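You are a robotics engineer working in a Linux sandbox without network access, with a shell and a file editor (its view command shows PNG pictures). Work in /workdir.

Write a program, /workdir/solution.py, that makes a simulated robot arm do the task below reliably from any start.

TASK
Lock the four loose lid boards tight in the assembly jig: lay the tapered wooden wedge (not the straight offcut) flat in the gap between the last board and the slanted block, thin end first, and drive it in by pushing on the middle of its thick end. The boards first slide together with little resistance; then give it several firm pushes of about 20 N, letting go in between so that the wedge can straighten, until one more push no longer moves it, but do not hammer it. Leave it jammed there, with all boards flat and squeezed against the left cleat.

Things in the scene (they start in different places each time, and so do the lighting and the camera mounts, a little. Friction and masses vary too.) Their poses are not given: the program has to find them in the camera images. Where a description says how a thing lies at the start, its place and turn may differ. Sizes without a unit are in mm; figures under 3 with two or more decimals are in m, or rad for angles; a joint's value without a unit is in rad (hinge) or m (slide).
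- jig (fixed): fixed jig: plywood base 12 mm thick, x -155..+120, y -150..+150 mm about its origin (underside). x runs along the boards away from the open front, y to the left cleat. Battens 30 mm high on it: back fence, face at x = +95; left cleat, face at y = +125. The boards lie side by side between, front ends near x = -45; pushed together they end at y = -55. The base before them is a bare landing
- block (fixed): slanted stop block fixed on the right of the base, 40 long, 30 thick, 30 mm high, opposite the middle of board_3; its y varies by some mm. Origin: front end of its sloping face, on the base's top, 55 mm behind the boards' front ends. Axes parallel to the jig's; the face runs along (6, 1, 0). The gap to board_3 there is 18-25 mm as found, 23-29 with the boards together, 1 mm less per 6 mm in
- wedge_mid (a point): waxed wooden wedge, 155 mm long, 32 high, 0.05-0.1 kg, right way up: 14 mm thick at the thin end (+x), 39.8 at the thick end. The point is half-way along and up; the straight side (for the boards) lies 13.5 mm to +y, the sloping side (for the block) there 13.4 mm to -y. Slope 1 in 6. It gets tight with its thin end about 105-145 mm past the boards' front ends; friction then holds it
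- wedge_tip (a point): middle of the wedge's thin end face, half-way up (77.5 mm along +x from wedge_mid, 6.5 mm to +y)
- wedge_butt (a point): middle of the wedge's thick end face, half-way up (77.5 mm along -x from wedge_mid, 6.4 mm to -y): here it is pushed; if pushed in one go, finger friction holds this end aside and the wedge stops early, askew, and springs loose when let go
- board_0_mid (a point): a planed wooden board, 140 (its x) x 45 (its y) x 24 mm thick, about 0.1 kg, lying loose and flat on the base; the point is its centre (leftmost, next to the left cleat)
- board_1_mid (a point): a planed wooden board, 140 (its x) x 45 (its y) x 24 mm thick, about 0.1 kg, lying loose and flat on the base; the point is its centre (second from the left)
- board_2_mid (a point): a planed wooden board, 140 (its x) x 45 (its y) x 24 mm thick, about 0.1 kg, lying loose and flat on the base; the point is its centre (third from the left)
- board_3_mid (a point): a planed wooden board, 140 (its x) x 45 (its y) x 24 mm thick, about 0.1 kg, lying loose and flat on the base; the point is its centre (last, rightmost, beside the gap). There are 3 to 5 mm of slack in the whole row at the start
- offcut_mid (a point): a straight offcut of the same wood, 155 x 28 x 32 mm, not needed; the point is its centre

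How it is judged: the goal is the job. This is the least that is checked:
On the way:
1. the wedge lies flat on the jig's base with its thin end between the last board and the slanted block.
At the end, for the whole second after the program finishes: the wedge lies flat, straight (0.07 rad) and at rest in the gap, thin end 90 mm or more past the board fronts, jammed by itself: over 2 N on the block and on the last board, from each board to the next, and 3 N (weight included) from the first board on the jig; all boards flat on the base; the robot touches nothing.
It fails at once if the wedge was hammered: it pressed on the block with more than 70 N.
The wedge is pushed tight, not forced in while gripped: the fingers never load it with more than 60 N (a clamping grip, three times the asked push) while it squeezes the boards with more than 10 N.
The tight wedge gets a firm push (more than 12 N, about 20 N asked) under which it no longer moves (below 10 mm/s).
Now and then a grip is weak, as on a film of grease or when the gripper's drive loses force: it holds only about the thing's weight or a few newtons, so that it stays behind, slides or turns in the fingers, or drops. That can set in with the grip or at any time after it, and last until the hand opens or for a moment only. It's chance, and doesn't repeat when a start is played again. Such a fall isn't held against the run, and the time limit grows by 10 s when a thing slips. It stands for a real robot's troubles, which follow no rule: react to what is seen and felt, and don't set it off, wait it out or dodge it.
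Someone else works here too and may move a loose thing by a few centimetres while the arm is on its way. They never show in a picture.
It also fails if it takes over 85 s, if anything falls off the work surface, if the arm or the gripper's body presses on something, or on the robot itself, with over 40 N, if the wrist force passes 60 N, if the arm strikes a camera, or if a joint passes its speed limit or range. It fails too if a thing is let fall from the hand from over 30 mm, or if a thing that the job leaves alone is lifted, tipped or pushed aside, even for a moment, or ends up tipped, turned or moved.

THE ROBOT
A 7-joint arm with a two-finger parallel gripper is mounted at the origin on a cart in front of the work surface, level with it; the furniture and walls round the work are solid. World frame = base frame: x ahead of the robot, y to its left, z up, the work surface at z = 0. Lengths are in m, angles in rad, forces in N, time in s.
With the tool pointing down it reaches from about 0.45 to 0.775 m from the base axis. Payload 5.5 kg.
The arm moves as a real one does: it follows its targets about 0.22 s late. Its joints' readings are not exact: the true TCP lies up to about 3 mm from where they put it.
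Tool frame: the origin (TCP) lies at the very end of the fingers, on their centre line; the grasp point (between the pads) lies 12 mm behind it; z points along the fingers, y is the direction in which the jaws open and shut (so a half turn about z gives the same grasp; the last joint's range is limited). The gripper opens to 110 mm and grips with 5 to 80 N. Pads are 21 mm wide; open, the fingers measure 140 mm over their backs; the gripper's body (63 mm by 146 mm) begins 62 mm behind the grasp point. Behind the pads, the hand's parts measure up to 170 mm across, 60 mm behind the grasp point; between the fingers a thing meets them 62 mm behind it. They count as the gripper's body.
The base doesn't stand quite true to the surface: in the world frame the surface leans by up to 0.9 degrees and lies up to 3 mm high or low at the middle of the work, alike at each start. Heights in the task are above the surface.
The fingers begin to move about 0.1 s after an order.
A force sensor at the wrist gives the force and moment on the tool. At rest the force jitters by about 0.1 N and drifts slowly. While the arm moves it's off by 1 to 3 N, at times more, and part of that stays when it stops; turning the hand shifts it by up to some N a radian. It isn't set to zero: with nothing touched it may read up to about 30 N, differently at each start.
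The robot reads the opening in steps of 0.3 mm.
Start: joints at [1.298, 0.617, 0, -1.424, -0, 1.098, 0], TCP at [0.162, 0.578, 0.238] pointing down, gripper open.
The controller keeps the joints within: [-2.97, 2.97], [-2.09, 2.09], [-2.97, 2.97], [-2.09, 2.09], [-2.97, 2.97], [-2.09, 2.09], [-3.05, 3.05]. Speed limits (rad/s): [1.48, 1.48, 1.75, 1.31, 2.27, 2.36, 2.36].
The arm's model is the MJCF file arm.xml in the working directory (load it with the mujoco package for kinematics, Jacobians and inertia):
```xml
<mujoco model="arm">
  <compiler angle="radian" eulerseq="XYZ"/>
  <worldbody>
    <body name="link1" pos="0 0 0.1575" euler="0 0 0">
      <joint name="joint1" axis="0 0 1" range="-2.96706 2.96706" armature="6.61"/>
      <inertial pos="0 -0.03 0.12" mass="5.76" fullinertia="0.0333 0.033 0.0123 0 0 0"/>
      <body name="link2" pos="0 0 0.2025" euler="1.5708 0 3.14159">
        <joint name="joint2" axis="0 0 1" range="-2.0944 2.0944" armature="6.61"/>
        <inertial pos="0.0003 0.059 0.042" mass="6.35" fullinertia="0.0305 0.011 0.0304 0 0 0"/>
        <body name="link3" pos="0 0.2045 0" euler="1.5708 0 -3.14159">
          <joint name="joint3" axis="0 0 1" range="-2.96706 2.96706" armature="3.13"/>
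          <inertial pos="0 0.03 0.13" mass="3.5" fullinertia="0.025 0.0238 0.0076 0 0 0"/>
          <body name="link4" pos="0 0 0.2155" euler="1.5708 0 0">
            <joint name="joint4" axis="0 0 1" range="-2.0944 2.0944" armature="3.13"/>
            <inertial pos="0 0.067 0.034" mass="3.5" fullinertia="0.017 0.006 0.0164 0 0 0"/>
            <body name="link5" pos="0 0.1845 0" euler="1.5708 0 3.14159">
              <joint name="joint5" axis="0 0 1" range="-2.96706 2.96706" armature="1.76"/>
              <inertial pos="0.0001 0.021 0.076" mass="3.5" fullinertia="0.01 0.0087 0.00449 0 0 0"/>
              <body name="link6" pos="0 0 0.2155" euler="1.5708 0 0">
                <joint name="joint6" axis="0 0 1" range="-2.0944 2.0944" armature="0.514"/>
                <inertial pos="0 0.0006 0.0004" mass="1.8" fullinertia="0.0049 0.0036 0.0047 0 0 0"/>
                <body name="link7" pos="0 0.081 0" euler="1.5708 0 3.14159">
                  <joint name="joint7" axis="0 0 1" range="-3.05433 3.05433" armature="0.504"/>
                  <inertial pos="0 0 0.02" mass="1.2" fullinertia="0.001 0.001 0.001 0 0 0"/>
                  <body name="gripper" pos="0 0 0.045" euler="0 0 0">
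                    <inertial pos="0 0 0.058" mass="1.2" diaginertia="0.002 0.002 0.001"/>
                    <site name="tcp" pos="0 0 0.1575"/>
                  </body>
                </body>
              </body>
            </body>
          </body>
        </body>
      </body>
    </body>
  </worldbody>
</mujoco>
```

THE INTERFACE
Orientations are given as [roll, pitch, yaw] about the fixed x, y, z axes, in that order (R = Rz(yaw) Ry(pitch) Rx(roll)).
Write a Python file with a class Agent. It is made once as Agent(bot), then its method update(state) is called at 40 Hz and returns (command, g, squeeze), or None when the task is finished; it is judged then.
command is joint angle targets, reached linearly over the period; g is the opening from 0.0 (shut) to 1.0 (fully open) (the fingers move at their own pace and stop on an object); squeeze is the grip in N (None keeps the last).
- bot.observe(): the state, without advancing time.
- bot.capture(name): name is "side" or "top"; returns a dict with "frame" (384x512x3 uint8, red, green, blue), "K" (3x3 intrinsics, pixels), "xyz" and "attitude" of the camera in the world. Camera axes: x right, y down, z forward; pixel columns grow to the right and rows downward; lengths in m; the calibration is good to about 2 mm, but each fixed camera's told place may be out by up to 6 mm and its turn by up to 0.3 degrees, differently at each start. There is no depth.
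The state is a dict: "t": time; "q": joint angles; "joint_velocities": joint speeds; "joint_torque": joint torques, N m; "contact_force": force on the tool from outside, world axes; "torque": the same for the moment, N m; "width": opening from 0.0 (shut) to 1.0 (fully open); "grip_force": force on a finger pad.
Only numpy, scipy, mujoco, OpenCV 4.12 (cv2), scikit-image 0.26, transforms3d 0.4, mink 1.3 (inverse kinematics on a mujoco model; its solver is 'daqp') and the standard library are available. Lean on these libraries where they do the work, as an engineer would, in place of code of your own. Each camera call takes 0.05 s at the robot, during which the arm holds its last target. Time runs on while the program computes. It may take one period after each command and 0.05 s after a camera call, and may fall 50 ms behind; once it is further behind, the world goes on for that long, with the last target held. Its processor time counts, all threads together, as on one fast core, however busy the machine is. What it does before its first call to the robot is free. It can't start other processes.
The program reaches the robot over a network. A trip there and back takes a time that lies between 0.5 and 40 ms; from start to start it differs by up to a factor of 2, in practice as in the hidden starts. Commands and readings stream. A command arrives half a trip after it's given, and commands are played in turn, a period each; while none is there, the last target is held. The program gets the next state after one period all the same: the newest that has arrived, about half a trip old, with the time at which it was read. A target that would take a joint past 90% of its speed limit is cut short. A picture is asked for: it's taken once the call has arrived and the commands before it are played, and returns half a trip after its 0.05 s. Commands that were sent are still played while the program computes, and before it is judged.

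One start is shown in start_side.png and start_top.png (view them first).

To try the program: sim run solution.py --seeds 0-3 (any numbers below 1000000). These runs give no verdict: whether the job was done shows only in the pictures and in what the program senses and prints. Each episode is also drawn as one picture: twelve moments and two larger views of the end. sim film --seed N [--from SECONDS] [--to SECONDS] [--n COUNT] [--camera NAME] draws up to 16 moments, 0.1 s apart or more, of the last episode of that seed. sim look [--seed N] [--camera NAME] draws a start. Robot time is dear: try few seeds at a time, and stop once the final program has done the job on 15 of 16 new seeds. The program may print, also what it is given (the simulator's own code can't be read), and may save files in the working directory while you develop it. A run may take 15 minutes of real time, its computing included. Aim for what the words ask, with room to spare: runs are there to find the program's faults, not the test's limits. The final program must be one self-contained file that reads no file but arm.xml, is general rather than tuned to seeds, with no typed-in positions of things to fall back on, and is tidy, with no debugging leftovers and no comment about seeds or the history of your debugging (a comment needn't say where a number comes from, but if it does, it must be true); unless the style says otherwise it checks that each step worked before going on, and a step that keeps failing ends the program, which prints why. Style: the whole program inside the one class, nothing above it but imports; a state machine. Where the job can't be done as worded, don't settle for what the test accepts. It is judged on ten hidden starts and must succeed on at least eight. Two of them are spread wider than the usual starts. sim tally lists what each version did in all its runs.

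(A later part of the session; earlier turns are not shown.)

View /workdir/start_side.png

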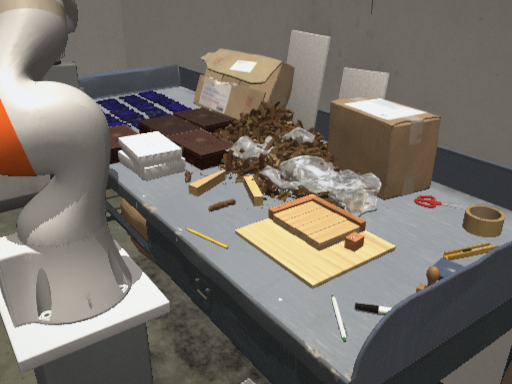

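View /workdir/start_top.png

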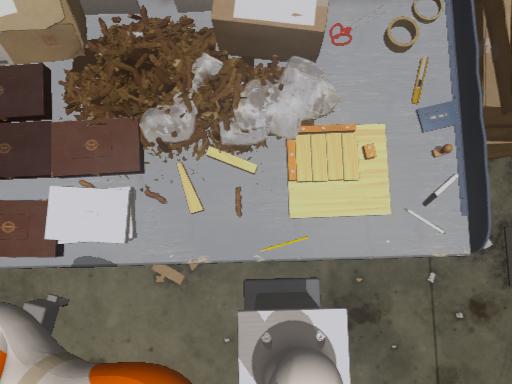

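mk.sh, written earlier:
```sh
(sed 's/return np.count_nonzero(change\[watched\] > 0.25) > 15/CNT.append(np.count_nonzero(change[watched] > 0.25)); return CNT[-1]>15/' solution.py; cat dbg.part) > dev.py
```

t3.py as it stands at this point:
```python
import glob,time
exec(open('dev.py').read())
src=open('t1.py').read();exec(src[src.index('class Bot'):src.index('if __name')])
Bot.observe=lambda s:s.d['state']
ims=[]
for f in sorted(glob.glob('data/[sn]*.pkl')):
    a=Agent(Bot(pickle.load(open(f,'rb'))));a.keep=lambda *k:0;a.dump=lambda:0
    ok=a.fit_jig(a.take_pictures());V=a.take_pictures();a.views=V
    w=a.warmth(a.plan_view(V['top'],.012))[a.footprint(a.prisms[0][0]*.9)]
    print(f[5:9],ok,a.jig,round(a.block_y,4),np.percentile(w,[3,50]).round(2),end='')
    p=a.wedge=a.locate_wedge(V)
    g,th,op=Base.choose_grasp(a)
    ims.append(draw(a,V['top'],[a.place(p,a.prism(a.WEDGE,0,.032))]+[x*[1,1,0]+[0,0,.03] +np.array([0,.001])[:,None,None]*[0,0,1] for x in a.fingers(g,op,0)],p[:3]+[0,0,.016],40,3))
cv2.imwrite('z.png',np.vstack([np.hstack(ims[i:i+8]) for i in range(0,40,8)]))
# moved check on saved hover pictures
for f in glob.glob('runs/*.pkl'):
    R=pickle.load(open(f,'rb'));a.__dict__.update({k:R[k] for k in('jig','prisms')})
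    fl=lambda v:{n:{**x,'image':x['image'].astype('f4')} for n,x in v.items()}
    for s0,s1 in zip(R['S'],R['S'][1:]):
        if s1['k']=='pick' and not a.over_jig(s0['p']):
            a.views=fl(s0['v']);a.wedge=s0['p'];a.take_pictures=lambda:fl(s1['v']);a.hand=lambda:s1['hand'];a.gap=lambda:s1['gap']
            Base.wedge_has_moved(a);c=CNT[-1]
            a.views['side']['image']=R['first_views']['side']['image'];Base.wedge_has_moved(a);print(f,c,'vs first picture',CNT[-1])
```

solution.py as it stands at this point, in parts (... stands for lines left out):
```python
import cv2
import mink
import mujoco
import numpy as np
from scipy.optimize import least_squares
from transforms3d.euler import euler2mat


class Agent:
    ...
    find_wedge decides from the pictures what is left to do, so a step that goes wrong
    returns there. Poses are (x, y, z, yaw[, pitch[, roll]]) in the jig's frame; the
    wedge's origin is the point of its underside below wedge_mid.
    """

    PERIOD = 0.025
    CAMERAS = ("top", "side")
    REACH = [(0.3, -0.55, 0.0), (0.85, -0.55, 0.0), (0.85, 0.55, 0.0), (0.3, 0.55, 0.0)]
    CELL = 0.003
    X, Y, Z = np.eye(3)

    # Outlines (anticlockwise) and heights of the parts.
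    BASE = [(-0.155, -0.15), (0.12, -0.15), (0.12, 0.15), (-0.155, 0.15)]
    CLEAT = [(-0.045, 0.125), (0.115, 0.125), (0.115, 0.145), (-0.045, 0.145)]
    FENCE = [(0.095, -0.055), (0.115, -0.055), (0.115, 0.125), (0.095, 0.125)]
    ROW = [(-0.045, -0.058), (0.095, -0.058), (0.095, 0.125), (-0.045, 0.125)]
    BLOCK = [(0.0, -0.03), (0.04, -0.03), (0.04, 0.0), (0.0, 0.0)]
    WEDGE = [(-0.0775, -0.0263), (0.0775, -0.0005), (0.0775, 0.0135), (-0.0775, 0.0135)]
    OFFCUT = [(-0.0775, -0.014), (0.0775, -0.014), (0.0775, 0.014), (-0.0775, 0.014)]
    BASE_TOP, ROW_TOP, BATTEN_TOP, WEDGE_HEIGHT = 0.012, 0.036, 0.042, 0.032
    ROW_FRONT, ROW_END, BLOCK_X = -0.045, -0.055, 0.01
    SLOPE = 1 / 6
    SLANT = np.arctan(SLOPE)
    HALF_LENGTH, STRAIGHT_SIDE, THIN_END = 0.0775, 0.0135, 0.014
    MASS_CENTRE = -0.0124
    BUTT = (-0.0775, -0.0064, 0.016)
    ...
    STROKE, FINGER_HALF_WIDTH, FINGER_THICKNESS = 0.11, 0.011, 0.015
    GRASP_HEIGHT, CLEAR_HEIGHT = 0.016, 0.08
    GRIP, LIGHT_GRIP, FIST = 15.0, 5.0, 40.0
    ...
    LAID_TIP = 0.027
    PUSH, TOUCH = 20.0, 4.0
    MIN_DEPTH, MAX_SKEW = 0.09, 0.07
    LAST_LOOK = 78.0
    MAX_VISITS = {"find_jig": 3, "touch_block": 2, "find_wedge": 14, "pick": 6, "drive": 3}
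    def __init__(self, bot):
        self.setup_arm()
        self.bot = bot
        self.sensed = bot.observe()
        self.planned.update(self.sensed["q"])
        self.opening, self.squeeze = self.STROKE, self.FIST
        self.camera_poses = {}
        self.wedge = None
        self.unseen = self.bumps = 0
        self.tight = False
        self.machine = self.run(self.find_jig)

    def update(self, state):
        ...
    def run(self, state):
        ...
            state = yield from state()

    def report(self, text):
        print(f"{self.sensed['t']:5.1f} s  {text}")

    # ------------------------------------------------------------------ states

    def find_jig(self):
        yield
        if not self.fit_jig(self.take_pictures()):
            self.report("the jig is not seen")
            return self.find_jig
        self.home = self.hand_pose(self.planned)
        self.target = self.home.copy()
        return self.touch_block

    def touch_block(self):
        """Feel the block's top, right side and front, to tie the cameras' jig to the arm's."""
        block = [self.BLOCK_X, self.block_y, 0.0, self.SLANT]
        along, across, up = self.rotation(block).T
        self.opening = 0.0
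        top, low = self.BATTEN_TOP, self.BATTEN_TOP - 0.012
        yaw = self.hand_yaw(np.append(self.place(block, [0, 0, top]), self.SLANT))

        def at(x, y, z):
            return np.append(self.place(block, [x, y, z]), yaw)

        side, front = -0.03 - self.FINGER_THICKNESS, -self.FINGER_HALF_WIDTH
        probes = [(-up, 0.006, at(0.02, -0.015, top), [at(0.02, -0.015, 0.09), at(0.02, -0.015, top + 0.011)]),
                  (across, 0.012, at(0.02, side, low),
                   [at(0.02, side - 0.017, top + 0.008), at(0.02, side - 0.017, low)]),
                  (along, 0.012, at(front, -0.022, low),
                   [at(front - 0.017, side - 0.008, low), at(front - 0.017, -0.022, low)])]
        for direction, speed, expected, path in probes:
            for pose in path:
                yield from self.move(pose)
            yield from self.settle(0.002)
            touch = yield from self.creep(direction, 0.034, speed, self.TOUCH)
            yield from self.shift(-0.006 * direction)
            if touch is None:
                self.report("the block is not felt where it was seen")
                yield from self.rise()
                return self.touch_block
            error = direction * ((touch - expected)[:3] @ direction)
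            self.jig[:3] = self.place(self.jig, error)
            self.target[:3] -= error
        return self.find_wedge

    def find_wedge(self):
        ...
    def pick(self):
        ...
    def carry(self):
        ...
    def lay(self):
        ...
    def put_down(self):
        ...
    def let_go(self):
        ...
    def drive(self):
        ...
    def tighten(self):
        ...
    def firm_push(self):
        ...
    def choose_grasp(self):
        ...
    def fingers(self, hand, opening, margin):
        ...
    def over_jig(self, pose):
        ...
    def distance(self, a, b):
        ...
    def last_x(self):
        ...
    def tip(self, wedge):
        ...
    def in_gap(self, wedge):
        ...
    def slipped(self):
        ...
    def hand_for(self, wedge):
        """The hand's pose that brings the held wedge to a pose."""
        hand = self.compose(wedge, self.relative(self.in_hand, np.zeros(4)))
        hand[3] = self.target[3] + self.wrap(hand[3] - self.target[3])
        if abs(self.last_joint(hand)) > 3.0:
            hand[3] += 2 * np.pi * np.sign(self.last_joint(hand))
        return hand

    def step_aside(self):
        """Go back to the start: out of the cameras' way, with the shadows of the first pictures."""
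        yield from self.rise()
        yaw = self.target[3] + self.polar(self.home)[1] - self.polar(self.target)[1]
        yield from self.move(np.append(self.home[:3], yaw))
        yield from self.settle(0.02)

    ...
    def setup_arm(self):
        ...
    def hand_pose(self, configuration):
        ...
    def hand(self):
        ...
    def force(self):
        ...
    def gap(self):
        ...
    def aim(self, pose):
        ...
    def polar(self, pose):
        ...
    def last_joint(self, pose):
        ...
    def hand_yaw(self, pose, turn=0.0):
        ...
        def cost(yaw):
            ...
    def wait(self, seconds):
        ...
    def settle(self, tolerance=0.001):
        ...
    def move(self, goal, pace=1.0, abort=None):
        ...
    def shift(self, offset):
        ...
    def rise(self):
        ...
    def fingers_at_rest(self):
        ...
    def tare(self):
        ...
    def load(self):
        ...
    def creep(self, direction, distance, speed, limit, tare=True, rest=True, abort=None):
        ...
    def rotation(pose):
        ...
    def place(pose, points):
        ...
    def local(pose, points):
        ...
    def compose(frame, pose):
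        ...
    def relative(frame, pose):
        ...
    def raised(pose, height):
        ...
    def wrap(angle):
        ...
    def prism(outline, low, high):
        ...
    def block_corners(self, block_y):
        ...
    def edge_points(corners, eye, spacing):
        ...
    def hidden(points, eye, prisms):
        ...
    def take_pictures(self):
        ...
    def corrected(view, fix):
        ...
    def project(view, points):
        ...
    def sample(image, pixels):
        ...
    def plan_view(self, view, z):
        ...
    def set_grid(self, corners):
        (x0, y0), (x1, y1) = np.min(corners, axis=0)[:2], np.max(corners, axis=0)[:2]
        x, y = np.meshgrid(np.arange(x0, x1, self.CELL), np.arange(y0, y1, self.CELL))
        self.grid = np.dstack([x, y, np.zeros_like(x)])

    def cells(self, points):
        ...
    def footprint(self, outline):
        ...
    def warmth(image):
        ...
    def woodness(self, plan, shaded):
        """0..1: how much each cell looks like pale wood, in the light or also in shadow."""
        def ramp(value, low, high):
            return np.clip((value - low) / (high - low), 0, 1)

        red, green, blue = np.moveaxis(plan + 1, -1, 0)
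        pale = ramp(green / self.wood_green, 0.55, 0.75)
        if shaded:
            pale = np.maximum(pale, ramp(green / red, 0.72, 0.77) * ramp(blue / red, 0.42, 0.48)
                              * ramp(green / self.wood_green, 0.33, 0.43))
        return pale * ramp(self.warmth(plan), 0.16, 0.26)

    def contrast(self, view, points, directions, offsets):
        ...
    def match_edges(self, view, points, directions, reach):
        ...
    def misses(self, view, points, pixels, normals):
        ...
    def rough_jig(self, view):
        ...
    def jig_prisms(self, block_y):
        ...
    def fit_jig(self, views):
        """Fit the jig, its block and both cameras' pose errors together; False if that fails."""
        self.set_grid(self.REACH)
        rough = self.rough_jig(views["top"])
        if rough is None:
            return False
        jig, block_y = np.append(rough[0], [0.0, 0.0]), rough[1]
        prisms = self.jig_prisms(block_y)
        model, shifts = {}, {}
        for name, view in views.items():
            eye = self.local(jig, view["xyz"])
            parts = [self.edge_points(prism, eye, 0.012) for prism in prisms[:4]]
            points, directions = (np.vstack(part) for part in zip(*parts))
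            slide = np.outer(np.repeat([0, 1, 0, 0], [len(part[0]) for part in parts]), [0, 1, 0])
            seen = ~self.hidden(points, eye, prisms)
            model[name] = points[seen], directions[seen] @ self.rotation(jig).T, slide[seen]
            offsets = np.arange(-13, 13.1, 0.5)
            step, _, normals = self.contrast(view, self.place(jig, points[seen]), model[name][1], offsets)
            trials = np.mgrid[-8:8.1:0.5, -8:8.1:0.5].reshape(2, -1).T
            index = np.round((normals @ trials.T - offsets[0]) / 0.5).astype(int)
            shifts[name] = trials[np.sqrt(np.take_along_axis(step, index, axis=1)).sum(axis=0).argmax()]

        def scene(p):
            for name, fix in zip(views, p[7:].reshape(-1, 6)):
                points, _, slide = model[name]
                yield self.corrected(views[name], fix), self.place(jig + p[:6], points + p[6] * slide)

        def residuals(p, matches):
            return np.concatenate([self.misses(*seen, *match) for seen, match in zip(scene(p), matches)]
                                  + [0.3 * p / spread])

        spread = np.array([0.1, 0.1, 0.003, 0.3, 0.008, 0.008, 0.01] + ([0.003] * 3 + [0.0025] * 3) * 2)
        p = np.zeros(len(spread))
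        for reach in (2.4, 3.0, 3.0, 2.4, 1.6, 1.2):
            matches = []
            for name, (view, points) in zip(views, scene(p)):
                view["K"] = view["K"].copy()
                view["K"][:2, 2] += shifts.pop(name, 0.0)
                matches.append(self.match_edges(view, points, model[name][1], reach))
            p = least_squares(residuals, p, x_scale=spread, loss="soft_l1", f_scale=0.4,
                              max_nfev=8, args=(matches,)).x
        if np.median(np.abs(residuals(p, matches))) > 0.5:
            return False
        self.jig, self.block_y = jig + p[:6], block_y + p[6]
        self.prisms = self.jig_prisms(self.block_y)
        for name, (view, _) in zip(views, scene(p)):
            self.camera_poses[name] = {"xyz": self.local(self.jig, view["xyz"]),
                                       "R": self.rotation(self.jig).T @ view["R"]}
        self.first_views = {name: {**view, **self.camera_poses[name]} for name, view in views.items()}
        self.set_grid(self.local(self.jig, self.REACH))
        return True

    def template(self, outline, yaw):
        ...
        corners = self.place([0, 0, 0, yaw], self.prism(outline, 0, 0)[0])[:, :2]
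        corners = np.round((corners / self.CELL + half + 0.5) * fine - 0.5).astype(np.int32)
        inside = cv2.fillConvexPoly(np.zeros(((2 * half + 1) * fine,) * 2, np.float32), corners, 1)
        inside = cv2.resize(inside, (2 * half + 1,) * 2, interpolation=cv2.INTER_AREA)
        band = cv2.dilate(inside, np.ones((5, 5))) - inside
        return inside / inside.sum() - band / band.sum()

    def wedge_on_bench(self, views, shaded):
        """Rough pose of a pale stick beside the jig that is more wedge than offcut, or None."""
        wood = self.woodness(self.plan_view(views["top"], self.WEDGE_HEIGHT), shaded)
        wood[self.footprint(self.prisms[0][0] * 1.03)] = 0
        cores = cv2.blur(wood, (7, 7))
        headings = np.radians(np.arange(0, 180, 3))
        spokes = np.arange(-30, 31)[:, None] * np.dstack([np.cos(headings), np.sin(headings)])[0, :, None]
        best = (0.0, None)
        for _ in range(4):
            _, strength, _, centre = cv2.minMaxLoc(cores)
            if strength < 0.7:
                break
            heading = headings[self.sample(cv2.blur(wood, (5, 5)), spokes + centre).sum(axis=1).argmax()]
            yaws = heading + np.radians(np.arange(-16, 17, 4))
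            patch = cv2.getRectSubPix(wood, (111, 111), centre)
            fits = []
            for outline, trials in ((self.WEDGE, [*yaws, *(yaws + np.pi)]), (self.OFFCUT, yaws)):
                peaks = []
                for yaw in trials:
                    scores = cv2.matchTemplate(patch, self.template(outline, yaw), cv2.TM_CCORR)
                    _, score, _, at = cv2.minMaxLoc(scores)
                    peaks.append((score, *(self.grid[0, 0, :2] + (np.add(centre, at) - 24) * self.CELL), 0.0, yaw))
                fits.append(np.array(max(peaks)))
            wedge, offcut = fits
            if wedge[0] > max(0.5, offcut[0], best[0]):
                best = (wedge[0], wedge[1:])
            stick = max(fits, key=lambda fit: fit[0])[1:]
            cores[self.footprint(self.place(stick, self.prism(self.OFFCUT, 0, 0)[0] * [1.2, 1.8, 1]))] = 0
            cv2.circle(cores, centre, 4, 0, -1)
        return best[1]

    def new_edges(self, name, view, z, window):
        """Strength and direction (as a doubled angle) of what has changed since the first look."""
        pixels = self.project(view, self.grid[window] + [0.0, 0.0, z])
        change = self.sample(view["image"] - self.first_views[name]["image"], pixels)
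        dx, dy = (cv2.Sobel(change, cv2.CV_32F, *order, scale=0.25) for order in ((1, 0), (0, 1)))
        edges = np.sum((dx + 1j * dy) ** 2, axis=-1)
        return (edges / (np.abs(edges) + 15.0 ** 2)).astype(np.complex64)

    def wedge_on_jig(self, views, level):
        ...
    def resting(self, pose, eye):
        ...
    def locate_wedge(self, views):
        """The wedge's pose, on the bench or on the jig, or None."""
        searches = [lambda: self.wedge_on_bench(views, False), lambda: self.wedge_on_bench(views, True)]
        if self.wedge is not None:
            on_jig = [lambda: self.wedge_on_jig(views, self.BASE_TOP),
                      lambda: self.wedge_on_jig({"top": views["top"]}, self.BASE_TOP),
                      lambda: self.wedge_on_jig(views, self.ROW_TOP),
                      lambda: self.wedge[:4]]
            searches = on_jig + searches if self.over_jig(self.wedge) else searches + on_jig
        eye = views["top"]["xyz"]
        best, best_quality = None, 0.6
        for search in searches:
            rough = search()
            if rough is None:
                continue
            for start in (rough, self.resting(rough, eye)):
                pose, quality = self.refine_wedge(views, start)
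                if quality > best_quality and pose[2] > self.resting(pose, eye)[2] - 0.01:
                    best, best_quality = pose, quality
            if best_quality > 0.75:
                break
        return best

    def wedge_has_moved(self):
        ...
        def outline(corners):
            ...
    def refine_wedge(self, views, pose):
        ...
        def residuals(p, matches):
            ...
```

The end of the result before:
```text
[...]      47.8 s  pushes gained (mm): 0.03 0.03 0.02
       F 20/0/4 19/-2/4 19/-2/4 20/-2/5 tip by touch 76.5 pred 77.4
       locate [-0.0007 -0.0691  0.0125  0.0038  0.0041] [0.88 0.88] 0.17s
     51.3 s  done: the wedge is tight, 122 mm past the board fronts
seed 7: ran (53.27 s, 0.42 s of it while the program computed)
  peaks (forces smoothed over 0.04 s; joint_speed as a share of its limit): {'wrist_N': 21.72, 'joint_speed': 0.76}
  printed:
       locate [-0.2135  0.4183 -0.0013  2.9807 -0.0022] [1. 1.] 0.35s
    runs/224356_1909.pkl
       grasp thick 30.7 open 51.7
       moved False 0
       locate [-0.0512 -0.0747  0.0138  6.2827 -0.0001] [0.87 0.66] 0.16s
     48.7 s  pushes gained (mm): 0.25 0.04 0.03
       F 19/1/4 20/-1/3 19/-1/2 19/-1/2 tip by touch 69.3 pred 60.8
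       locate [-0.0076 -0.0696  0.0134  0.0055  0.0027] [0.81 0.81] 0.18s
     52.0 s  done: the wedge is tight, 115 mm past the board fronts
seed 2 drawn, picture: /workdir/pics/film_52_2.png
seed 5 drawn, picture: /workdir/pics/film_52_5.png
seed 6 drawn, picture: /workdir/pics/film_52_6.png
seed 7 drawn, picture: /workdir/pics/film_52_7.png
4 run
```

```bash
cd /workdir; sed -i 's/(2.4, 3.0, 3.0, 2.4, 1.6, 1.2)/(2.4, 1.6, 1.2)/' solution.py; sh mk.sh; cp dev.py dev2.py; cat >> dev2.py <<'E'
A2=Agent
class Agent(A2):
    def firm_push(s):
        s.np=getattr(s,'np',0)+1
        if s.np==4: yield from s.wait(6)
        n=len(s.L);r=yield from super().firm_push();L=np.array(s.L[n:]);F=s.zero[0]-L[:,9];k=F.argmax()
        print('   x at 3,6,10,14,18 N',np.round(1e3*np.interp([3,6,10,14,18],np.maximum.accumulate(F[:k]),L[:k,5]),3));return r
E
sim run dev2.py --seeds 102,110 | grep -v " end "; sim run dev.py --seeds 105,106,109,115,123,125 | grep -v " end "
```

```text
seed 102: ran (58.52 s, 0.87 s of it while the program computed)
  peaks (forces smoothed over 0.04 s; joint_speed as a share of its limit): {'wrist_N': 21.84, 'joint_speed': 0.73}; upsets: ['wedge was moved 26 mm at 1.5 s']
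  printed:
       locate [-0.1258  0.3513 -0.0005  5.8805 -0.0115] [0.95 0.95] 0.44s
    runs/224449_1994.pkl
       grasp thick 30.7 open 51.7
       moved False 0
       locate [-0.0512 -0.0745  0.0125  6.2799 -0.0055] [0.8  0.54] 0.26s
       x at 3,6,10,14,18 N [-84.854 -84.752 -84.642 -84.554 -84.457]
       x at 3,6,10,14,18 N [-84.634 -84.588 -84.527 -84.471 -84.412]
       x at 3,6,10,14,18 N [-84.61  -84.566 -84.507 -84.453 -84.393]
       x at 3,6,10,14,18 N [-84.599 -84.554 -84.494 -84.44  -84.382]
     53.3 s  pushes gained (mm): 0.03 0.02 0.01
       F 19/-1/4 20/-1/5 20/-1/5 20/-1/5 tip by touch 81.7 pred 82.4
       locate [ 0.0045 -0.0684  0.0119  0.0181 -0.0077] [0.69 0.69 0.69 0.69 0.7  0.71 0.7  0.7 ] 1.32s
     57.2 s  done: the wedge is tight, 127 mm past the board fronts
seed 110: ran (60.68 s, 0.33 s of it while the program computed)
  peaks (forces smoothed over 0.04 s; joint_speed as a share of its limit): {'wrist_N': 22.26, 'joint_speed': 0.74}
  printed:
       locate [-0.0524  0.4132  0.0027  4.672  -0.0004] [0.95 0.95] 0.45s
    runs/224449_1993.pkl
       grasp thick 30.7 open 51.7
       moved False 0
       locate [-0.0498 -0.0703  0.0103  0.0247  0.0139] [0.85 0.85] 0.20s
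       x at 3,6,10,14,18 N [-98.811 -98.381 -97.8   -97.496 -97.032]
       x at 3,6,10,14,18 N [-97.225 -97.17  -97.116 -97.046 -96.951]
       x at 3,6,10,14,18 N [-97.129 -97.082 -97.022 -96.969 -96.908]
       x at 3,6,10,14,18 N [-97.096 -97.047 -96.99  -96.931 -96.873]
     56.1 s  pushes gained (mm): 0.09 0.04 0.03
       F 19/0/4 19/-1/5 20/-1/5 20/-1/5 tip by touch 69.2 pred 69.7
       locate [-0.0065 -0.067   0.0102  0.009  -0.0014] [0.85 0.85] 0.16s
     59.4 s  done: the wedge is tight, 116 mm past the board fronts
seed 102 drawn, picture: /workdir/pics/film_54_102.png
seed 110 drawn, picture: /workdir/pics/film_54_110.png
2 run
seed 105: ran (53.2 s, 0.56 s of it while the program computed)
  peaks (forces smoothed over 0.04 s; joint_speed as a share of its limit): {'wrist_N': 21.18, 'joint_speed': 0.74}; upsets: ['wedge was moved 29 mm at 1.6 s']
  printed:
       locate [-0.0756  0.3055  0.0075  5.438   0.0098] [0.98 0.98] 0.58s
    runs/224525_2030.pkl
       grasp thick 30.7 open 51.7
       moved False 0
       locate [-0.0518 -0.0749  0.0146 -0.0039 -0.005 ] [0.83 0.83] 0.16s
     48.7 s  pushes gained (mm): 0.23 0.00 0.01
       F 20/1/4 19/-1/3 19/-1/2 19/-1/5 tip by touch 89.2 pred 79.7
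       locate [ 0.011  -0.0699  0.0144  0.0036 -0.0065] [0.83 0.83] 0.17s
     51.9 s  done: the wedge is tight, 133 mm past the board fronts
seed 106: ran (54.97 s, 0.42 s of it while the program computed)
  peaks (forces smoothed over 0.04 s; joint_speed as a share of its limit): {'wrist_N': 22.77, 'joint_speed': 0.73}
  printed:
       locate [-0.0089  0.4552  0.0005  1.4046  0.0046] [0.92 0.92] 0.44s
    runs/224524_2032.pkl
       grasp thick 30.7 open 51.7
       moved False 0
       locate [-0.0521 -0.0747  0.0136  6.271  -0.0045] [0.82 0.82] 0.16s
     50.2 s  pushes gained (mm): 0.30 0.10 0.03
       F 19/1/3 19/-1/3 20/-1/4 20/-1/6 tip by touch 91.4 pred 84.3
       locate [ 0.0142 -0.0671  0.0115  0.005   0.0044] [0.85 0.85] 0.17s
     53.6 s  done: the wedge is tight, 137 mm past the board fronts
seed 109: ran (52.18 s, 0.5 s of it while the program computed)
  peaks (forces smoothed over 0.04 s; joint_speed as a share of its limit): {'wrist_N': 22.11, 'joint_speed': 0.73}
  printed:
       locate [ 0.0429  0.3393 -0.0002  1.4612  0.0036] [0.91 0.91] 0.47s
    runs/224523_2034.pkl
       grasp thick 36.2 open 57.2
       moved False 0
       locate [-0.0509 -0.0757  0.0133  6.2677 -0.0042] [0.92 0.59] 0.16s
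     47.6 s  pushes gained (mm): 0.00 0.02 0.01
       F 20/-0/4 19/-1/5 20/-1/5 19/-1/5 tip by touch 89.8 pred 86.8
       locate [ 0.0133 -0.0674  0.0113  0.0117  0.0057] [0.92 0.92] 0.16s
     50.9 s  done: the wedge is tight, 136 mm past the board fronts
seed 115: ran (51.78 s, 0.56 s of it while the program computed)
  peaks (forces smoothed over 0.04 s; joint_speed as a share of its limit): {'wrist_N': 21.95, 'joint_speed': 0.73}
  printed:
       locate [-0.1396  0.3208  0.0001  5.9384  0.0018] [0.97 0.97] 0.60s
    runs/224524_2033.pkl
       grasp thick 30.7 open 51.7
       moved False 0
       locate [-0.05   -0.0736  0.0125  0.0124  0.0045] [0.81 0.81] 0.16s
     47.4 s  pushes gained (mm): 0.02 0.03 0.01
       F 20/0/4 19/-1/4 19/-1/4 20/-1/5 tip by touch 92.0 pred 92.1
       locate [ 0.0146 -0.0688  0.0121  0.0217  0.0057] [0.78 0.78] 0.17s
     50.5 s  done: the wedge is tight, 137 mm past the board fronts
seed 123: ran (54.52 s, 0.43 s of it while the program computed)
  peaks (forces smoothed over 0.04 s; joint_speed as a share of its limit): {'wrist_N': 21.93, 'joint_speed': 0.74}; upsets: ['wedge was moved 18 mm at 1.4 s']
  printed:
       locate [ 0.0018  0.3045  0.0006  5.0293 -0.0026] [0.95 0.95] 0.58s
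    runs/224579_2063.pkl
       grasp thick 36.2 open 57.2
       moved False 0
       locate [-0.0499 -0.0711  0.0118  0.0146 -0.0029] [0.83 0.83] 0.18s
     49.8 s  pushes gained (mm): 0.23 0.03 0.02
       F 19/1/3 19/-1/2 19/-1/5 20/-1/5 tip by touch 71.2 pred 68.8
       locate [-0.0059 -0.0669  0.0111  0.0199  0.0029] [0.8 0.8] 0.16s
     53.2 s  done: the wedge is tight, 116 mm past the board fronts
seed 125: ran (53.32 s, 0.39 s of it while the program computed)
  peaks (forces smoothed over 0.04 s; joint_speed as a share of its limit): {'wrist_N': 22.19, 'joint_speed': 0.73}; upsets: ['wedge was moved 32 mm at 1.5 s']
  printed:
       locate [ 0.0303  0.3909 -0.001   5.3264 -0.0083] [0.79 0.79] 0.44s
    runs/224579_2066.pkl
       grasp thick 30.7 open 51.7
       moved False 0
       locate [-0.0515 -0.0724  0.0122  0.0178  0.0105] [0.85 0.85] 0.17s
     48.6 s  pushes gained (mm): 0.21 0.04 0.02
       F 19/0/4 19/-1/5 19/-1/5 19/-1/5 tip by touch 72.1 pred 69.0
       locate [-0.004  -0.0675  0.0122  0.0253 -0.0064] [0.81 0.81] 0.17s
     52.0 s  done: the wedge is tight, 118 mm past the board fronts
seed 105 drawn, picture: /workdir/pics/film_60_105.png
seed 106 drawn, picture: /workdir/pics/film_60_106.png
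seed 109 drawn, picture: /workdir/pics/film_60_109.png
seed 115 drawn, picture: /workdir/pics/film_60_115.png
seed 123 drawn, picture: /workdir/pics/film_60_123.png
seed 125 drawn, picture: /workdir/pics/film_60_125.png
6 run
```

```bash
cd /workdir; python - <<'E'
exec(open('ed.py').read())
rep('''                      lambda: self.wedge_on_jig(views, self.ROW_TOP),
                      lambda: self.wedge[:4]]
''','''                      lambda: self.wedge_on_jig(views, self.ROW_TOP)]
            on_jig.insert(0 if self.tight else 3, lambda: self.wedge[:4])
''')
rep("if best_quality > 0.75:","if best_quality > (0.6 if self.tight else 0.75):")
save()
E
sh mk.sh; cat > inj.part <<'E'
A2=Agent
class Agent(A2):
    def update(s,st):
        r=super().update(st)
        if r is None: return r
        if s.cur=='carry' and not hasattr(s,'td') and s.hand()[1]<YY and s.hand()[2]>ZZ: s.td=st['t'];print('INJECT',s.hand())
        if hasattr(s,'td') and st['t']-s.td<.15: return r[0],(s.held_gap+.0015)/.11,r[2]
        if hasattr(s,'td') and st['t']-s.td<.25: return r[0],(s.held_gap+.0015)/.11,r[2]
        return r
E
k=0; for c in "9 -1 200" "0.25 0.05 201" "0.13 0.05 202" "0.0 0.05 203"; do set -- $c; (cat dev.py; sed "s/YY/$1/; s/ZZ/$2/" inj.part) > i$3.py; sim run i$3.py --seeds $3 | grep -v "end touch\|find_jig\|end find"; done
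```

```text
seed 200: ran (65.37 s, 0.46 s of it while the program computed)
  peaks (forces smoothed over 0.04 s; joint_speed as a share of its limit): {'wrist_N': 22.11, 'joint_speed': 0.75}
  printed:
       locate [-0.0117  0.2673  0.0013  4.2288 -0.0028] [0.98 0.98] 0.32s
    runs/224672_2145.pkl
       grasp thick 36.2 open 57.2
       moved False 0
     20.6 end pick  gap 36.1
    INJECT [ 0.0081  0.3139  0.0172 -5.1135]
     21.0 end carry  gap 32.7
     21.0 s  the wedge slipped
     21.5 end put_down  
     21.5 end let_go  
       locate [-0.0118  0.2673  0.0012  4.2317 -0.0048] [0.98 0.98] 0.31s
       grasp thick 36.2 open 57.2
     29.3 end pick  gap 36.1
     32.9 end carry  gap 36.1
     37.1 end lay  
     37.6 end let_go  
       locate [-0.0523 -0.0743  0.014   0.0053  0.002 ] [0.89 0.62] 0.16s
     48.7 end drive  
     60.7 s  pushes gained (mm): 0.33 0.00 0.02
       F 19/1/4 20/-1/4 19/-1/5 19/-1/4 tip by touch 78.9 pred 68.9
     60.9 end tighten  
       locate [ 0.002  -0.0674  0.0127  0.0194  0.0027] [0.83 0.83] 0.07s
     64.0 s  done: the wedge is tight, 124 mm past the board fronts
seed 200 drawn, picture: /workdir/pics/film_61_200.png
1 run
seed 201: ran (62.6 s, 0.28 s of it while the program computed)
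  peaks (forces smoothed over 0.04 s; joint_speed as a share of its limit): {'wrist_N': 22.27, 'joint_speed': 0.73}
  printed:
       locate [-0.1701  0.3258  0.0006  1.3478 -0.0019] [0.97 0.97] 0.35s
    runs/224749_2168.pkl
       grasp thick 30.7 open 51.7
       moved False 0
     19.1 end pick  gap 30.7
    INJECT [-0.1341  0.2446  0.0804 -1.9745]
     20.6 end carry  gap 27.3
     20.6 s  the wedge slipped
     21.1 end put_down  
     21.1 end let_go  
       locate [-0.0898  0.1663  0.0075  0.6289  0.1039] [0.8 0.8] 0.18s
       grasp thick 30.7 open 51.7
     30.4 end pick  gap 32.1
     32.0 end carry  gap 31.6
     36.3 end lay  
     36.7 end let_go  
       locate [-0.0588 -0.0742  0.0134  6.2487  0.005 ] [0.94 0.63] 0.18s
     47.8 end drive  
     58.0 s  pushes gained (mm): 0.06 0.03 0.02
       F 19/0/4 20/-1/5 20/-1/5 20/-1/6 tip by touch 79.9 pred 80.1
     58.2 end tighten  
       locate [ 0.0007 -0.0699  0.0137 -0.0002  0.0009] [0.86 0.86] 0.06s
     61.3 s  done: the wedge is tight, 123 mm past the board fronts
seed 201 drawn, picture: /workdir/pics/film_62_201.png
1 run
seed 202: ran (65.43 s, 0.45 s of it while the program computed)
  peaks (forces smoothed over 0.04 s; joint_speed as a share of its limit): {'wrist_N': 22.14, 'joint_speed': 0.74}
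  printed:
       locate [-0.1323  0.4662 -0.0011  6.1013  0.0058] [0.98 0.98] 0.57s
    runs/224828_2191.pkl
       grasp thick 30.7 open 51.7
       moved False 0
     19.6 end pick  gap 31.0
    INJECT [-0.043   0.1237  0.0811 -3.1257]
     21.8 end carry  gap 27.6
     21.8 s  the wedge slipped
     22.3 end put_down  
     22.3 end let_go  
       locate [-0.0518  0.0361  0.0349  0.2193 -0.2885] [0.61 0.41 0.64 0.79] 0.34s
       grasp thick 30.7 open 51.7
     32.7 end pick  gap 31.0
     33.9 end carry  gap 31.0
     37.8 end lay  
     38.3 end let_go  
       locate [-0.0592 -0.0724  0.0126  0.0263  0.0145] [0.87 0.87] 0.22s
     49.4 end drive  
     60.7 s  pushes gained (mm): 0.24 0.03 0.02
       F 19/1/3 19/-1/3 20/-2/5 20/-2/5 tip by touch 82.2 pred 83.2
     60.9 end tighten  
       locate [ 0.0059 -0.0665  0.0104  0.0058  0.008 ] [0.84 0.84] 0.05s
     64.1 s  done: the wedge is tight, 128 mm past the board fronts
seed 202 drawn, picture: /workdir/pics/film_63_202.png
1 run
seed 203: ran (16.22 s, 1.66 s of it while the program computed)
  peaks (forces smoothed over 0.04 s; joint_speed as a share of its limit): {'wrist_N': 20.62, 'joint_speed': 0.73}
  printed:
       locate None [0.27 0.27] 1.04s
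    runs/224911_2213.pkl
     13.1 s  the wedge is not seen
       locate None [0.29 0.29] 1.04s
     14.0 s  the wedge is not seen
       locate None [0.29 0.29] 1.06s
     14.9 s  the wedge is not seen, giving up
seed 203 drawn, picture: /workdir/pics/film_64_203.png
1 run
```

```bash
cd /workdir; python - <<'E'
import pickle,numpy as np,cv2
exec(open('solution.py').read())
a=Agent.__new__(Agent);R=pickle.load(open('runs/224911_2213.pkl','rb'));a.__dict__.update(R);print(a.jig,a.wood_green)
v=R['S'][0]['v'];I=v['top']['image'][90:280,100:430]
w=a.woodness(I.astype('f4'),False)
cv2.imwrite('z.png',cv2.resize(np.vstack([np.hstack([I[...,::-1],np.dstack([w*255]*3).astype('u1')]),np.hstack([R['first_views']['top']['image'].astype('u1')[90:280,100:430,::-1],v['side']['image'][110:300,100:430,::-1]])]),None,fx=3,fy=3))
E
```

View /workdir/z.png

```text
[ 0.58204173 -0.15133388 -0.00127091 -0.0714973  -0.0073725  -0.00536134] 170.59375
```

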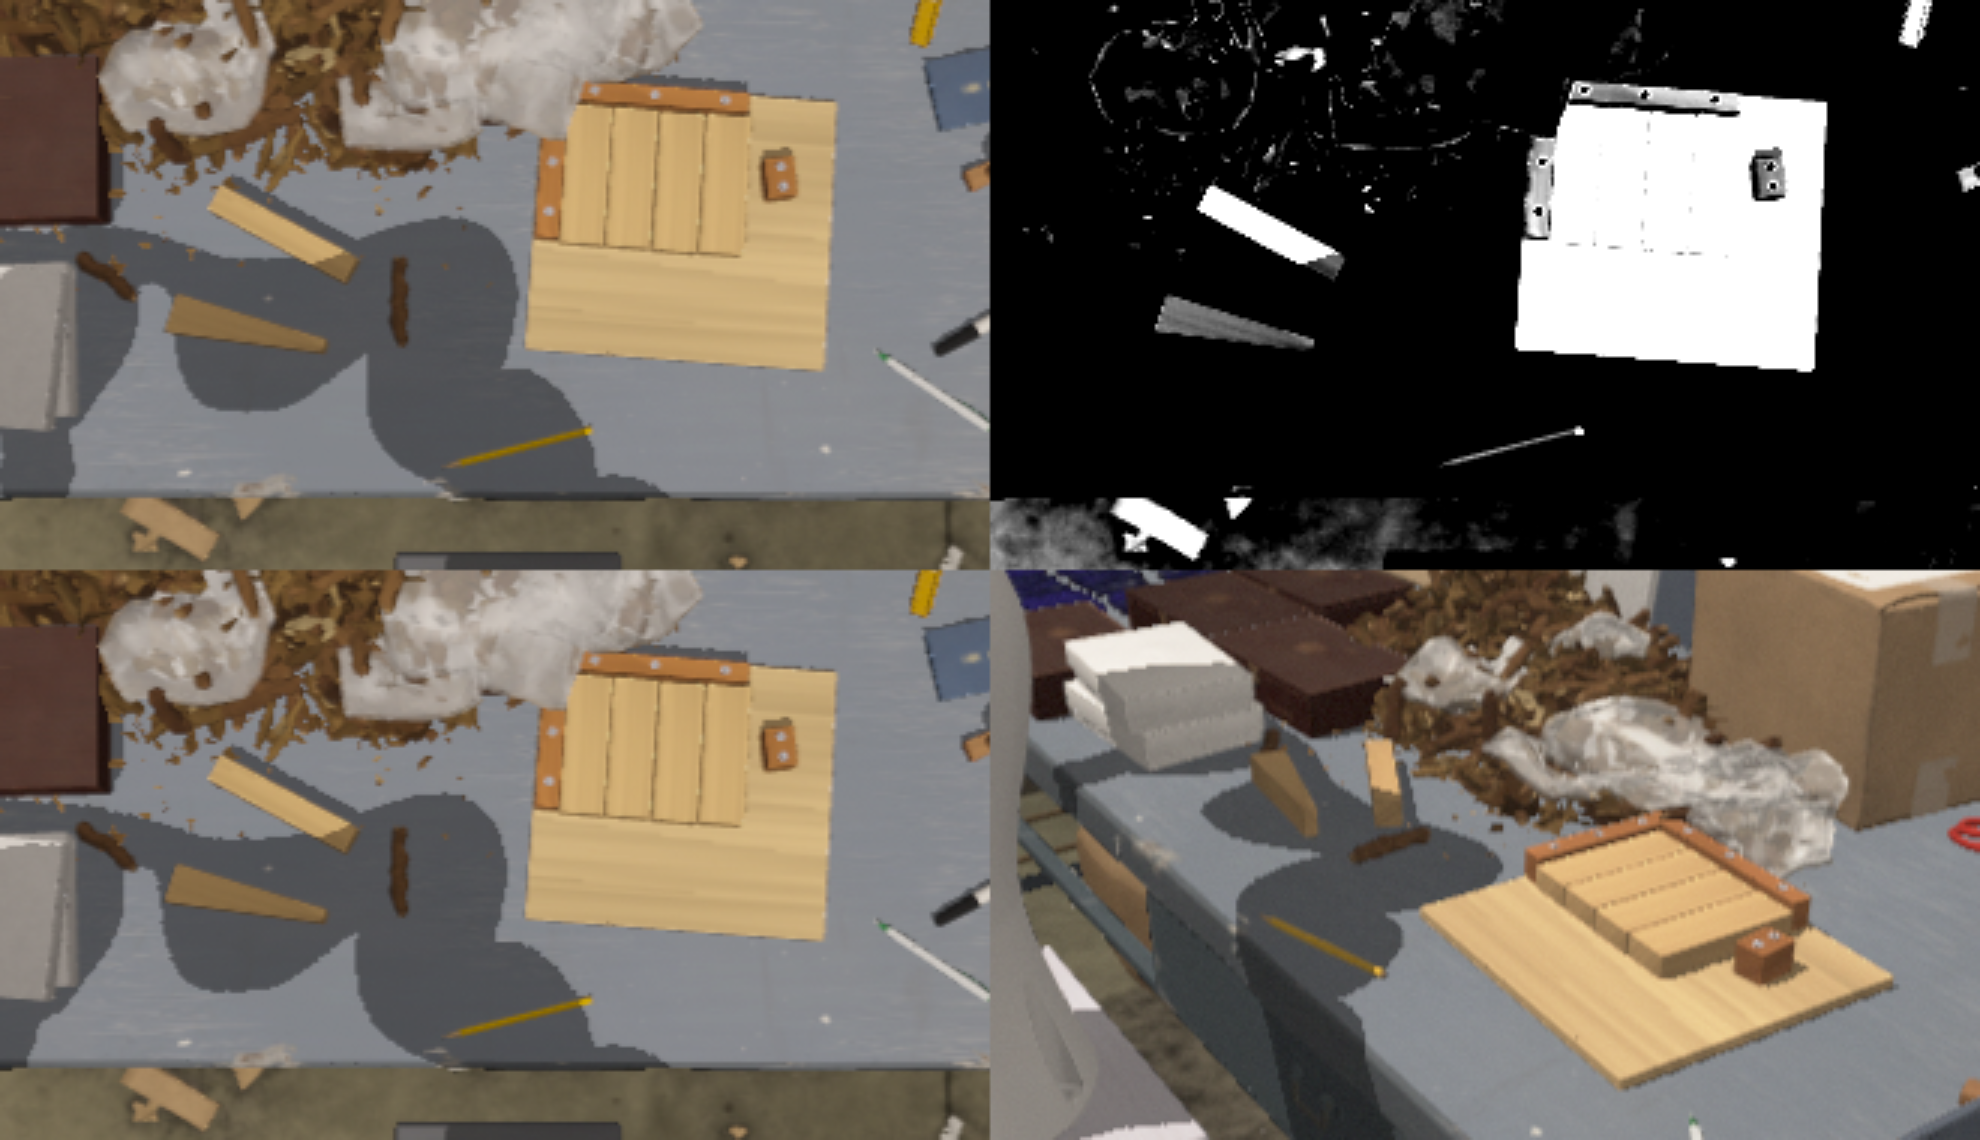

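```bash
cd /workdir; python - <<'E'
exec(open('ed.py').read())
between("    def wedge_on_bench","        headings =",'''    def wedges_on_bench(self, views, shaded):
        """Rough poses of the pale sticks beside the jig that are more wedge than offcut."""
        wood = self.woodness(self.plan_view(views["top"], self.WEDGE_HEIGHT), shaded)
        wood[self.footprint(self.prisms[0][0] * 1.03)] = 0
        cores = cv2.blur(wood, (7, 7)) * self.footprint(self.local(self.jig, self.REACH))
''')
rep("        best = (0.0, None)\n        for _ in range(4):","        for _ in range(6):")
rep("strength < 0.7:","strength < 0.65:")
rep('''            if wedge[0] > max(0.5, offcut[0], best[0]):
                best = (wedge[0], wedge[1:])
''','''            if wedge[0] > max(0.5, offcut[0]):
                yield wedge[1:]
''')
rep("            cv2.circle(cores, centre, 4, 0, -1)\n        return best[1]\n","            cv2.circle(cores, centre, 4, 0, -1)\n")
rep("REACH = [(0.3, -0.55, 0.0), (0.85, -0.55, 0.0), (0.85, 0.55, 0.0), (0.3, 0.55, 0.0)]","REACH = [(0.33, -0.55, 0.0), (0.82, -0.55, 0.0), (0.82, 0.55, 0.0), (0.33, 0.55, 0.0)]")
rep("self.set_grid(self.REACH)","self.set_grid(np.array(self.REACH))")
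rep("np.min(corners, axis=0)[:2], np.max(corners, axis=0)[:2]","corners.min(axis=0)[:2] - 0.04, corners.max(axis=0)[:2] + 0.04")
rep("ramp(blue / red, 0.42, 0.48)","ramp(blue / red, 0.38, 0.44)")
between("        searches = [lambda","        eye = views",'''        def on_jig():
            yield self.wedge_on_jig(views, self.BASE_TOP)
            yield self.wedge_on_jig({"top": views["top"]}, self.BASE_TOP)
            yield self.wedge_on_jig(views, self.ROW_TOP)

        searches = [self.wedges_on_bench(views, shaded) for shaded in (False, True)]
        if self.wedge is not None:
            searches.insert(0 if self.over_jig(self.wedge) else 2, on_jig())
            searches.insert(0 if self.tight else 3, [self.wedge[:4]])
''')
rep('''        for search in searches:
            rough = search()
            if rough is None:
                continue
''','''        for rough in chain(*searches):
''')
rep("import cv2\n","from itertools import chain\n\nimport cv2\n")
rep("(0.6 if self.tight else 0.75)","(0.6 if self.tight else 0.8)")
between("    def step_aside","    # ---",'''    def swung(self, pose, bearing):
        """The pose turned about the base to a bearing, with the last joint where it is now."""
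        radius, _, z, _ = self.polar(pose)
        return np.append(self.local(self.jig, [radius * np.cos(bearing), radius * np.sin(bearing), z]),
                         self.target[3] + bearing - self.polar(self.target)[1])

    def step_aside(self):
        """Go to where the jig was first seen from, so that the shadows match; elsewhere on a retry."""
        yield from self.rise()
        bearing = (self.polar(self.home)[1], -0.4, 0.95)[self.unseen]
        yield from self.move(self.swung(self.home, bearing))
        yield from self.settle(0.02)

''')
between("    def find_jig","    def touch_block",'''    def find_jig(self):
        """Find the jig; if it is not seen, swing the arm and its shadow a little and look again."""
        yield
        found = self.fit_jig(self.take_pictures())
        self.home = self.hand_pose(self.planned)
        self.target = self.home.copy()
        if found:
            return self.touch_block
        self.report("the jig is not seen")
        yield from self.move(self.swung(self.home, self.polar(self.home)[1] - 0.2))
        yield from self.settle()
        return self.find_jig

''')
rep("        self.camera_poses = {}\n","        self.jig = np.zeros(6)\n        self.camera_poses = {}\n")
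save()
E
sh mk.sh; OMP_NUM_THREADS=1 python t3.py | head -40 | cut -c1-5,88-200|awk 'NR%1==0'; cat > t5.py <<'E'
import glob
exec(open('dev.py').read())
for f in sorted(glob.glob('runs/*.pkl')):
    R=pickle.load(open(f,'rb'));a=Agent.__new__(Agent);a.__dict__.update(R);a.keep=lambda *k:0;a.dump=lambda:0;a.P=[];a.tight=False
    a.set_grid(a.local(a.jig,a.REACH));prev=None
    if f<'runs/2243': continue
    for s in R['S']:
        if s['k']!='loc': continue
        a.wedge=s['e'];v={n:{**x,'image':x['image'].astype('f4')} for n,x in s['v'].items()}
        a.Q=[];p=Base.locate_wedge(a,v)
        if p is None or s['p'] is None or a.distance(p,s['p'])>.002: print(f,s['t'],p,s['p'],np.round(a.Q,2))
E
python t5.py
```

```text
n13_ e [ 0.0656  0.3113 -0.0006  5.0764 -0.0038] [0.82 0.82] 0.19s
n14_ e [-0.1009  0.3445 -0.0002  5.8816 -0.008 ] [0.94 0.94] 0.18s
n15_ e [-0.0125  0.3102 -0.0019  4.3794  0.0044] [0.86 0.86] 0.18s
n16_ e [-0.0791  0.5359  0.0004  4.9974  0.0031] [0.98 0.98] 0.32s
n17_ e [-0.1674  0.3581 -0.0001  5.5017 -0.007 ] [0.98 0.98] 0.19s
n18_ e [-0.0949  0.2849 -0.      5.438  -0.0008] [0.97 0.97] 0.19s
n19_ e [-0.0082  0.4554 -0.0003  1.4078  0.0008] [0.93 0.93] 0.32s
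n20_ e [-0.043   0.3136 -0.0009  2.1055  0.0053] [0.88 0.88] 0.19s
n21_ e [-0.0892  0.3103  0.0001  2.6623  0.0112] [0.97 0.97] 0.18s
n22_ e [-0.0522  0.4133  0.0025  4.6686  0.0012] [0.96 0.96] 0.30s
n23_ e [ 0.043   0.3396 -0.0005  1.46    0.0038] [0.9 0.9] 0.30s
n24_ e [-0.0534  0.4055 -0.0001  1.7376 -0.0058] [0.93 0.93] 0.18s
n25_ e [-0.0729  0.4047 -0.001   2.0269 -0.0003] [0.95 0.95] 0.31s
n26_ e [-0.0025  0.3664  0.0006  0.9701 -0.0076] [1. 1.] 0.18s
n27_ e [-0.0546  0.449  -0.0028  0.6531 -0.0075] [0.98 0.98] 0.31s
n28_ e [-0.1394  0.3211 -0.0001  5.9391  0.0024] [0.98 0.98] 0.19s
n29_ e [-0.0998  0.2855 -0.0005  4.9694 -0.0038] [0.98 0.98] 0.18s
n30_ e [-0.1414  0.3551  0.0006  1.558  -0.007 ] [0.97 0.97] 0.31s
n31_ e [-0.0702  0.3233 -0.0016  3.4601 -0.0059] [0.99 0.99] 0.18s
n32_ e [-0.1031  0.3844  0.0015  5.5995 -0.0022] [0.97 0.97] 0.31s
n33_  [-0.11    0.4802 -0.0015  3.308  -0.001 ] [0.98 0.98] 0.31s
n34_ e [-0.0696  0.3972 -0.0025  0.0444  0.0081] [0.98 0.98] 0.18s
n35_ e [-0.0362  0.4187 -0.0016  3.6878  0.0006] [1. 1.] 0.18s
n36_ e [-0.0156  0.3106  0.0025  5.034   0.0011] [0.97 0.97] 0.33s
n37_ e [ 0.0635  0.3862 -0.002   4.0631 -0.0095] [0.97 0.97] 0.18s
n38_ e [ 0.0311  0.3876 -0.0029 -0.1803  0.0032] [0.9 0.9] 0.19s
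n39_ e [ 0.0034  0.3729 -0.0014  5.3186 -0.002 ] [0.94 0.94] 0.31s
n40_ e [ 0.0321  0.4025 -0.0015  1.6701 -0.0027] [0.97 0.97] 0.31s
s0.p e [-0.0559  0.4443 -0.0017  1.0122 -0.0007] [0.98 0.98] 0.31s
s1.p e [ 0.0447  0.3154 -0.0008  2.0204 -0.0036] [0.95 0.95] 0.18s
s10. e [-0.1681  0.4733 -0.0017  3.5687 -0.0032] [0.98 0.98] 0.31s
s11. e [-0.1993  0.4775 -0.0022  3.3302 -0.0004] [0.98 0.98] 0.31s
s2.p  [-0.0446  0.318  -0.0014  5.1028 -0.0017] [0.95 0.95] 0.18s
s3.p e [-0.1316  0.4255 -0.0011  3.6762 -0.0005] [0.99 0.99] 0.18s
s4.p [-0.0197  0.3507 -0.0011  3.1699 -0.0107] [0.75 0.75 0.7  0.7 ] 1.26s
s5.p  [-0.2032  0.4433 -0.0002  0.4051  0.0021] [0.99 0.99] 0.32s
s6.p [-0.0513  0.3853 -0.0041  0.5885  0.022 ] [0.95 0.95] 0.19s
s7.p e [-0.2142  0.4174 -0.0002  2.9819 -0.0014] [0.99 0.99] 0.31s
s8.p e [-0.0212  0.5086 -0.0029  3.0217  0.004 ] [0.95 0.95] 0.31s
s9.p e [ 0.0206  0.285  -0.0002  2.3185  0.003 ] [0.98 0.98] 0.19s
runs/224449_1994.pkl 56.5333 [ 0.0039 -0.0701  0.0133 -0.0008 -0.018 ] [ 0.0045 -0.0684  0.0119  0.0181 -0.0077] [0.7  0.7  0.71 0.71 0.66 0.73 0.7  0.7 ]
runs/224672_2145.pkl 63.775 [-0.0001 -0.069   0.0137  0.0188  0.0056] [ 0.002  -0.0674  0.0127  0.0194  0.0027] [0.81 0.81]
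runs/224911_2213.pkl 12.375 [-0.1568  0.4313  0.0017  4.4987  0.051 ] None [0.83 0.83]
runs/224911_2213.pkl 13.275 [-0.1568  0.4321  0.0026  4.4939  0.0235] None [0.83 0.83]
runs/224911_2213.pkl 14.1917 [-0.1569  0.4317  0.0026  4.4915  0.0151] None [0.83 0.83]
```

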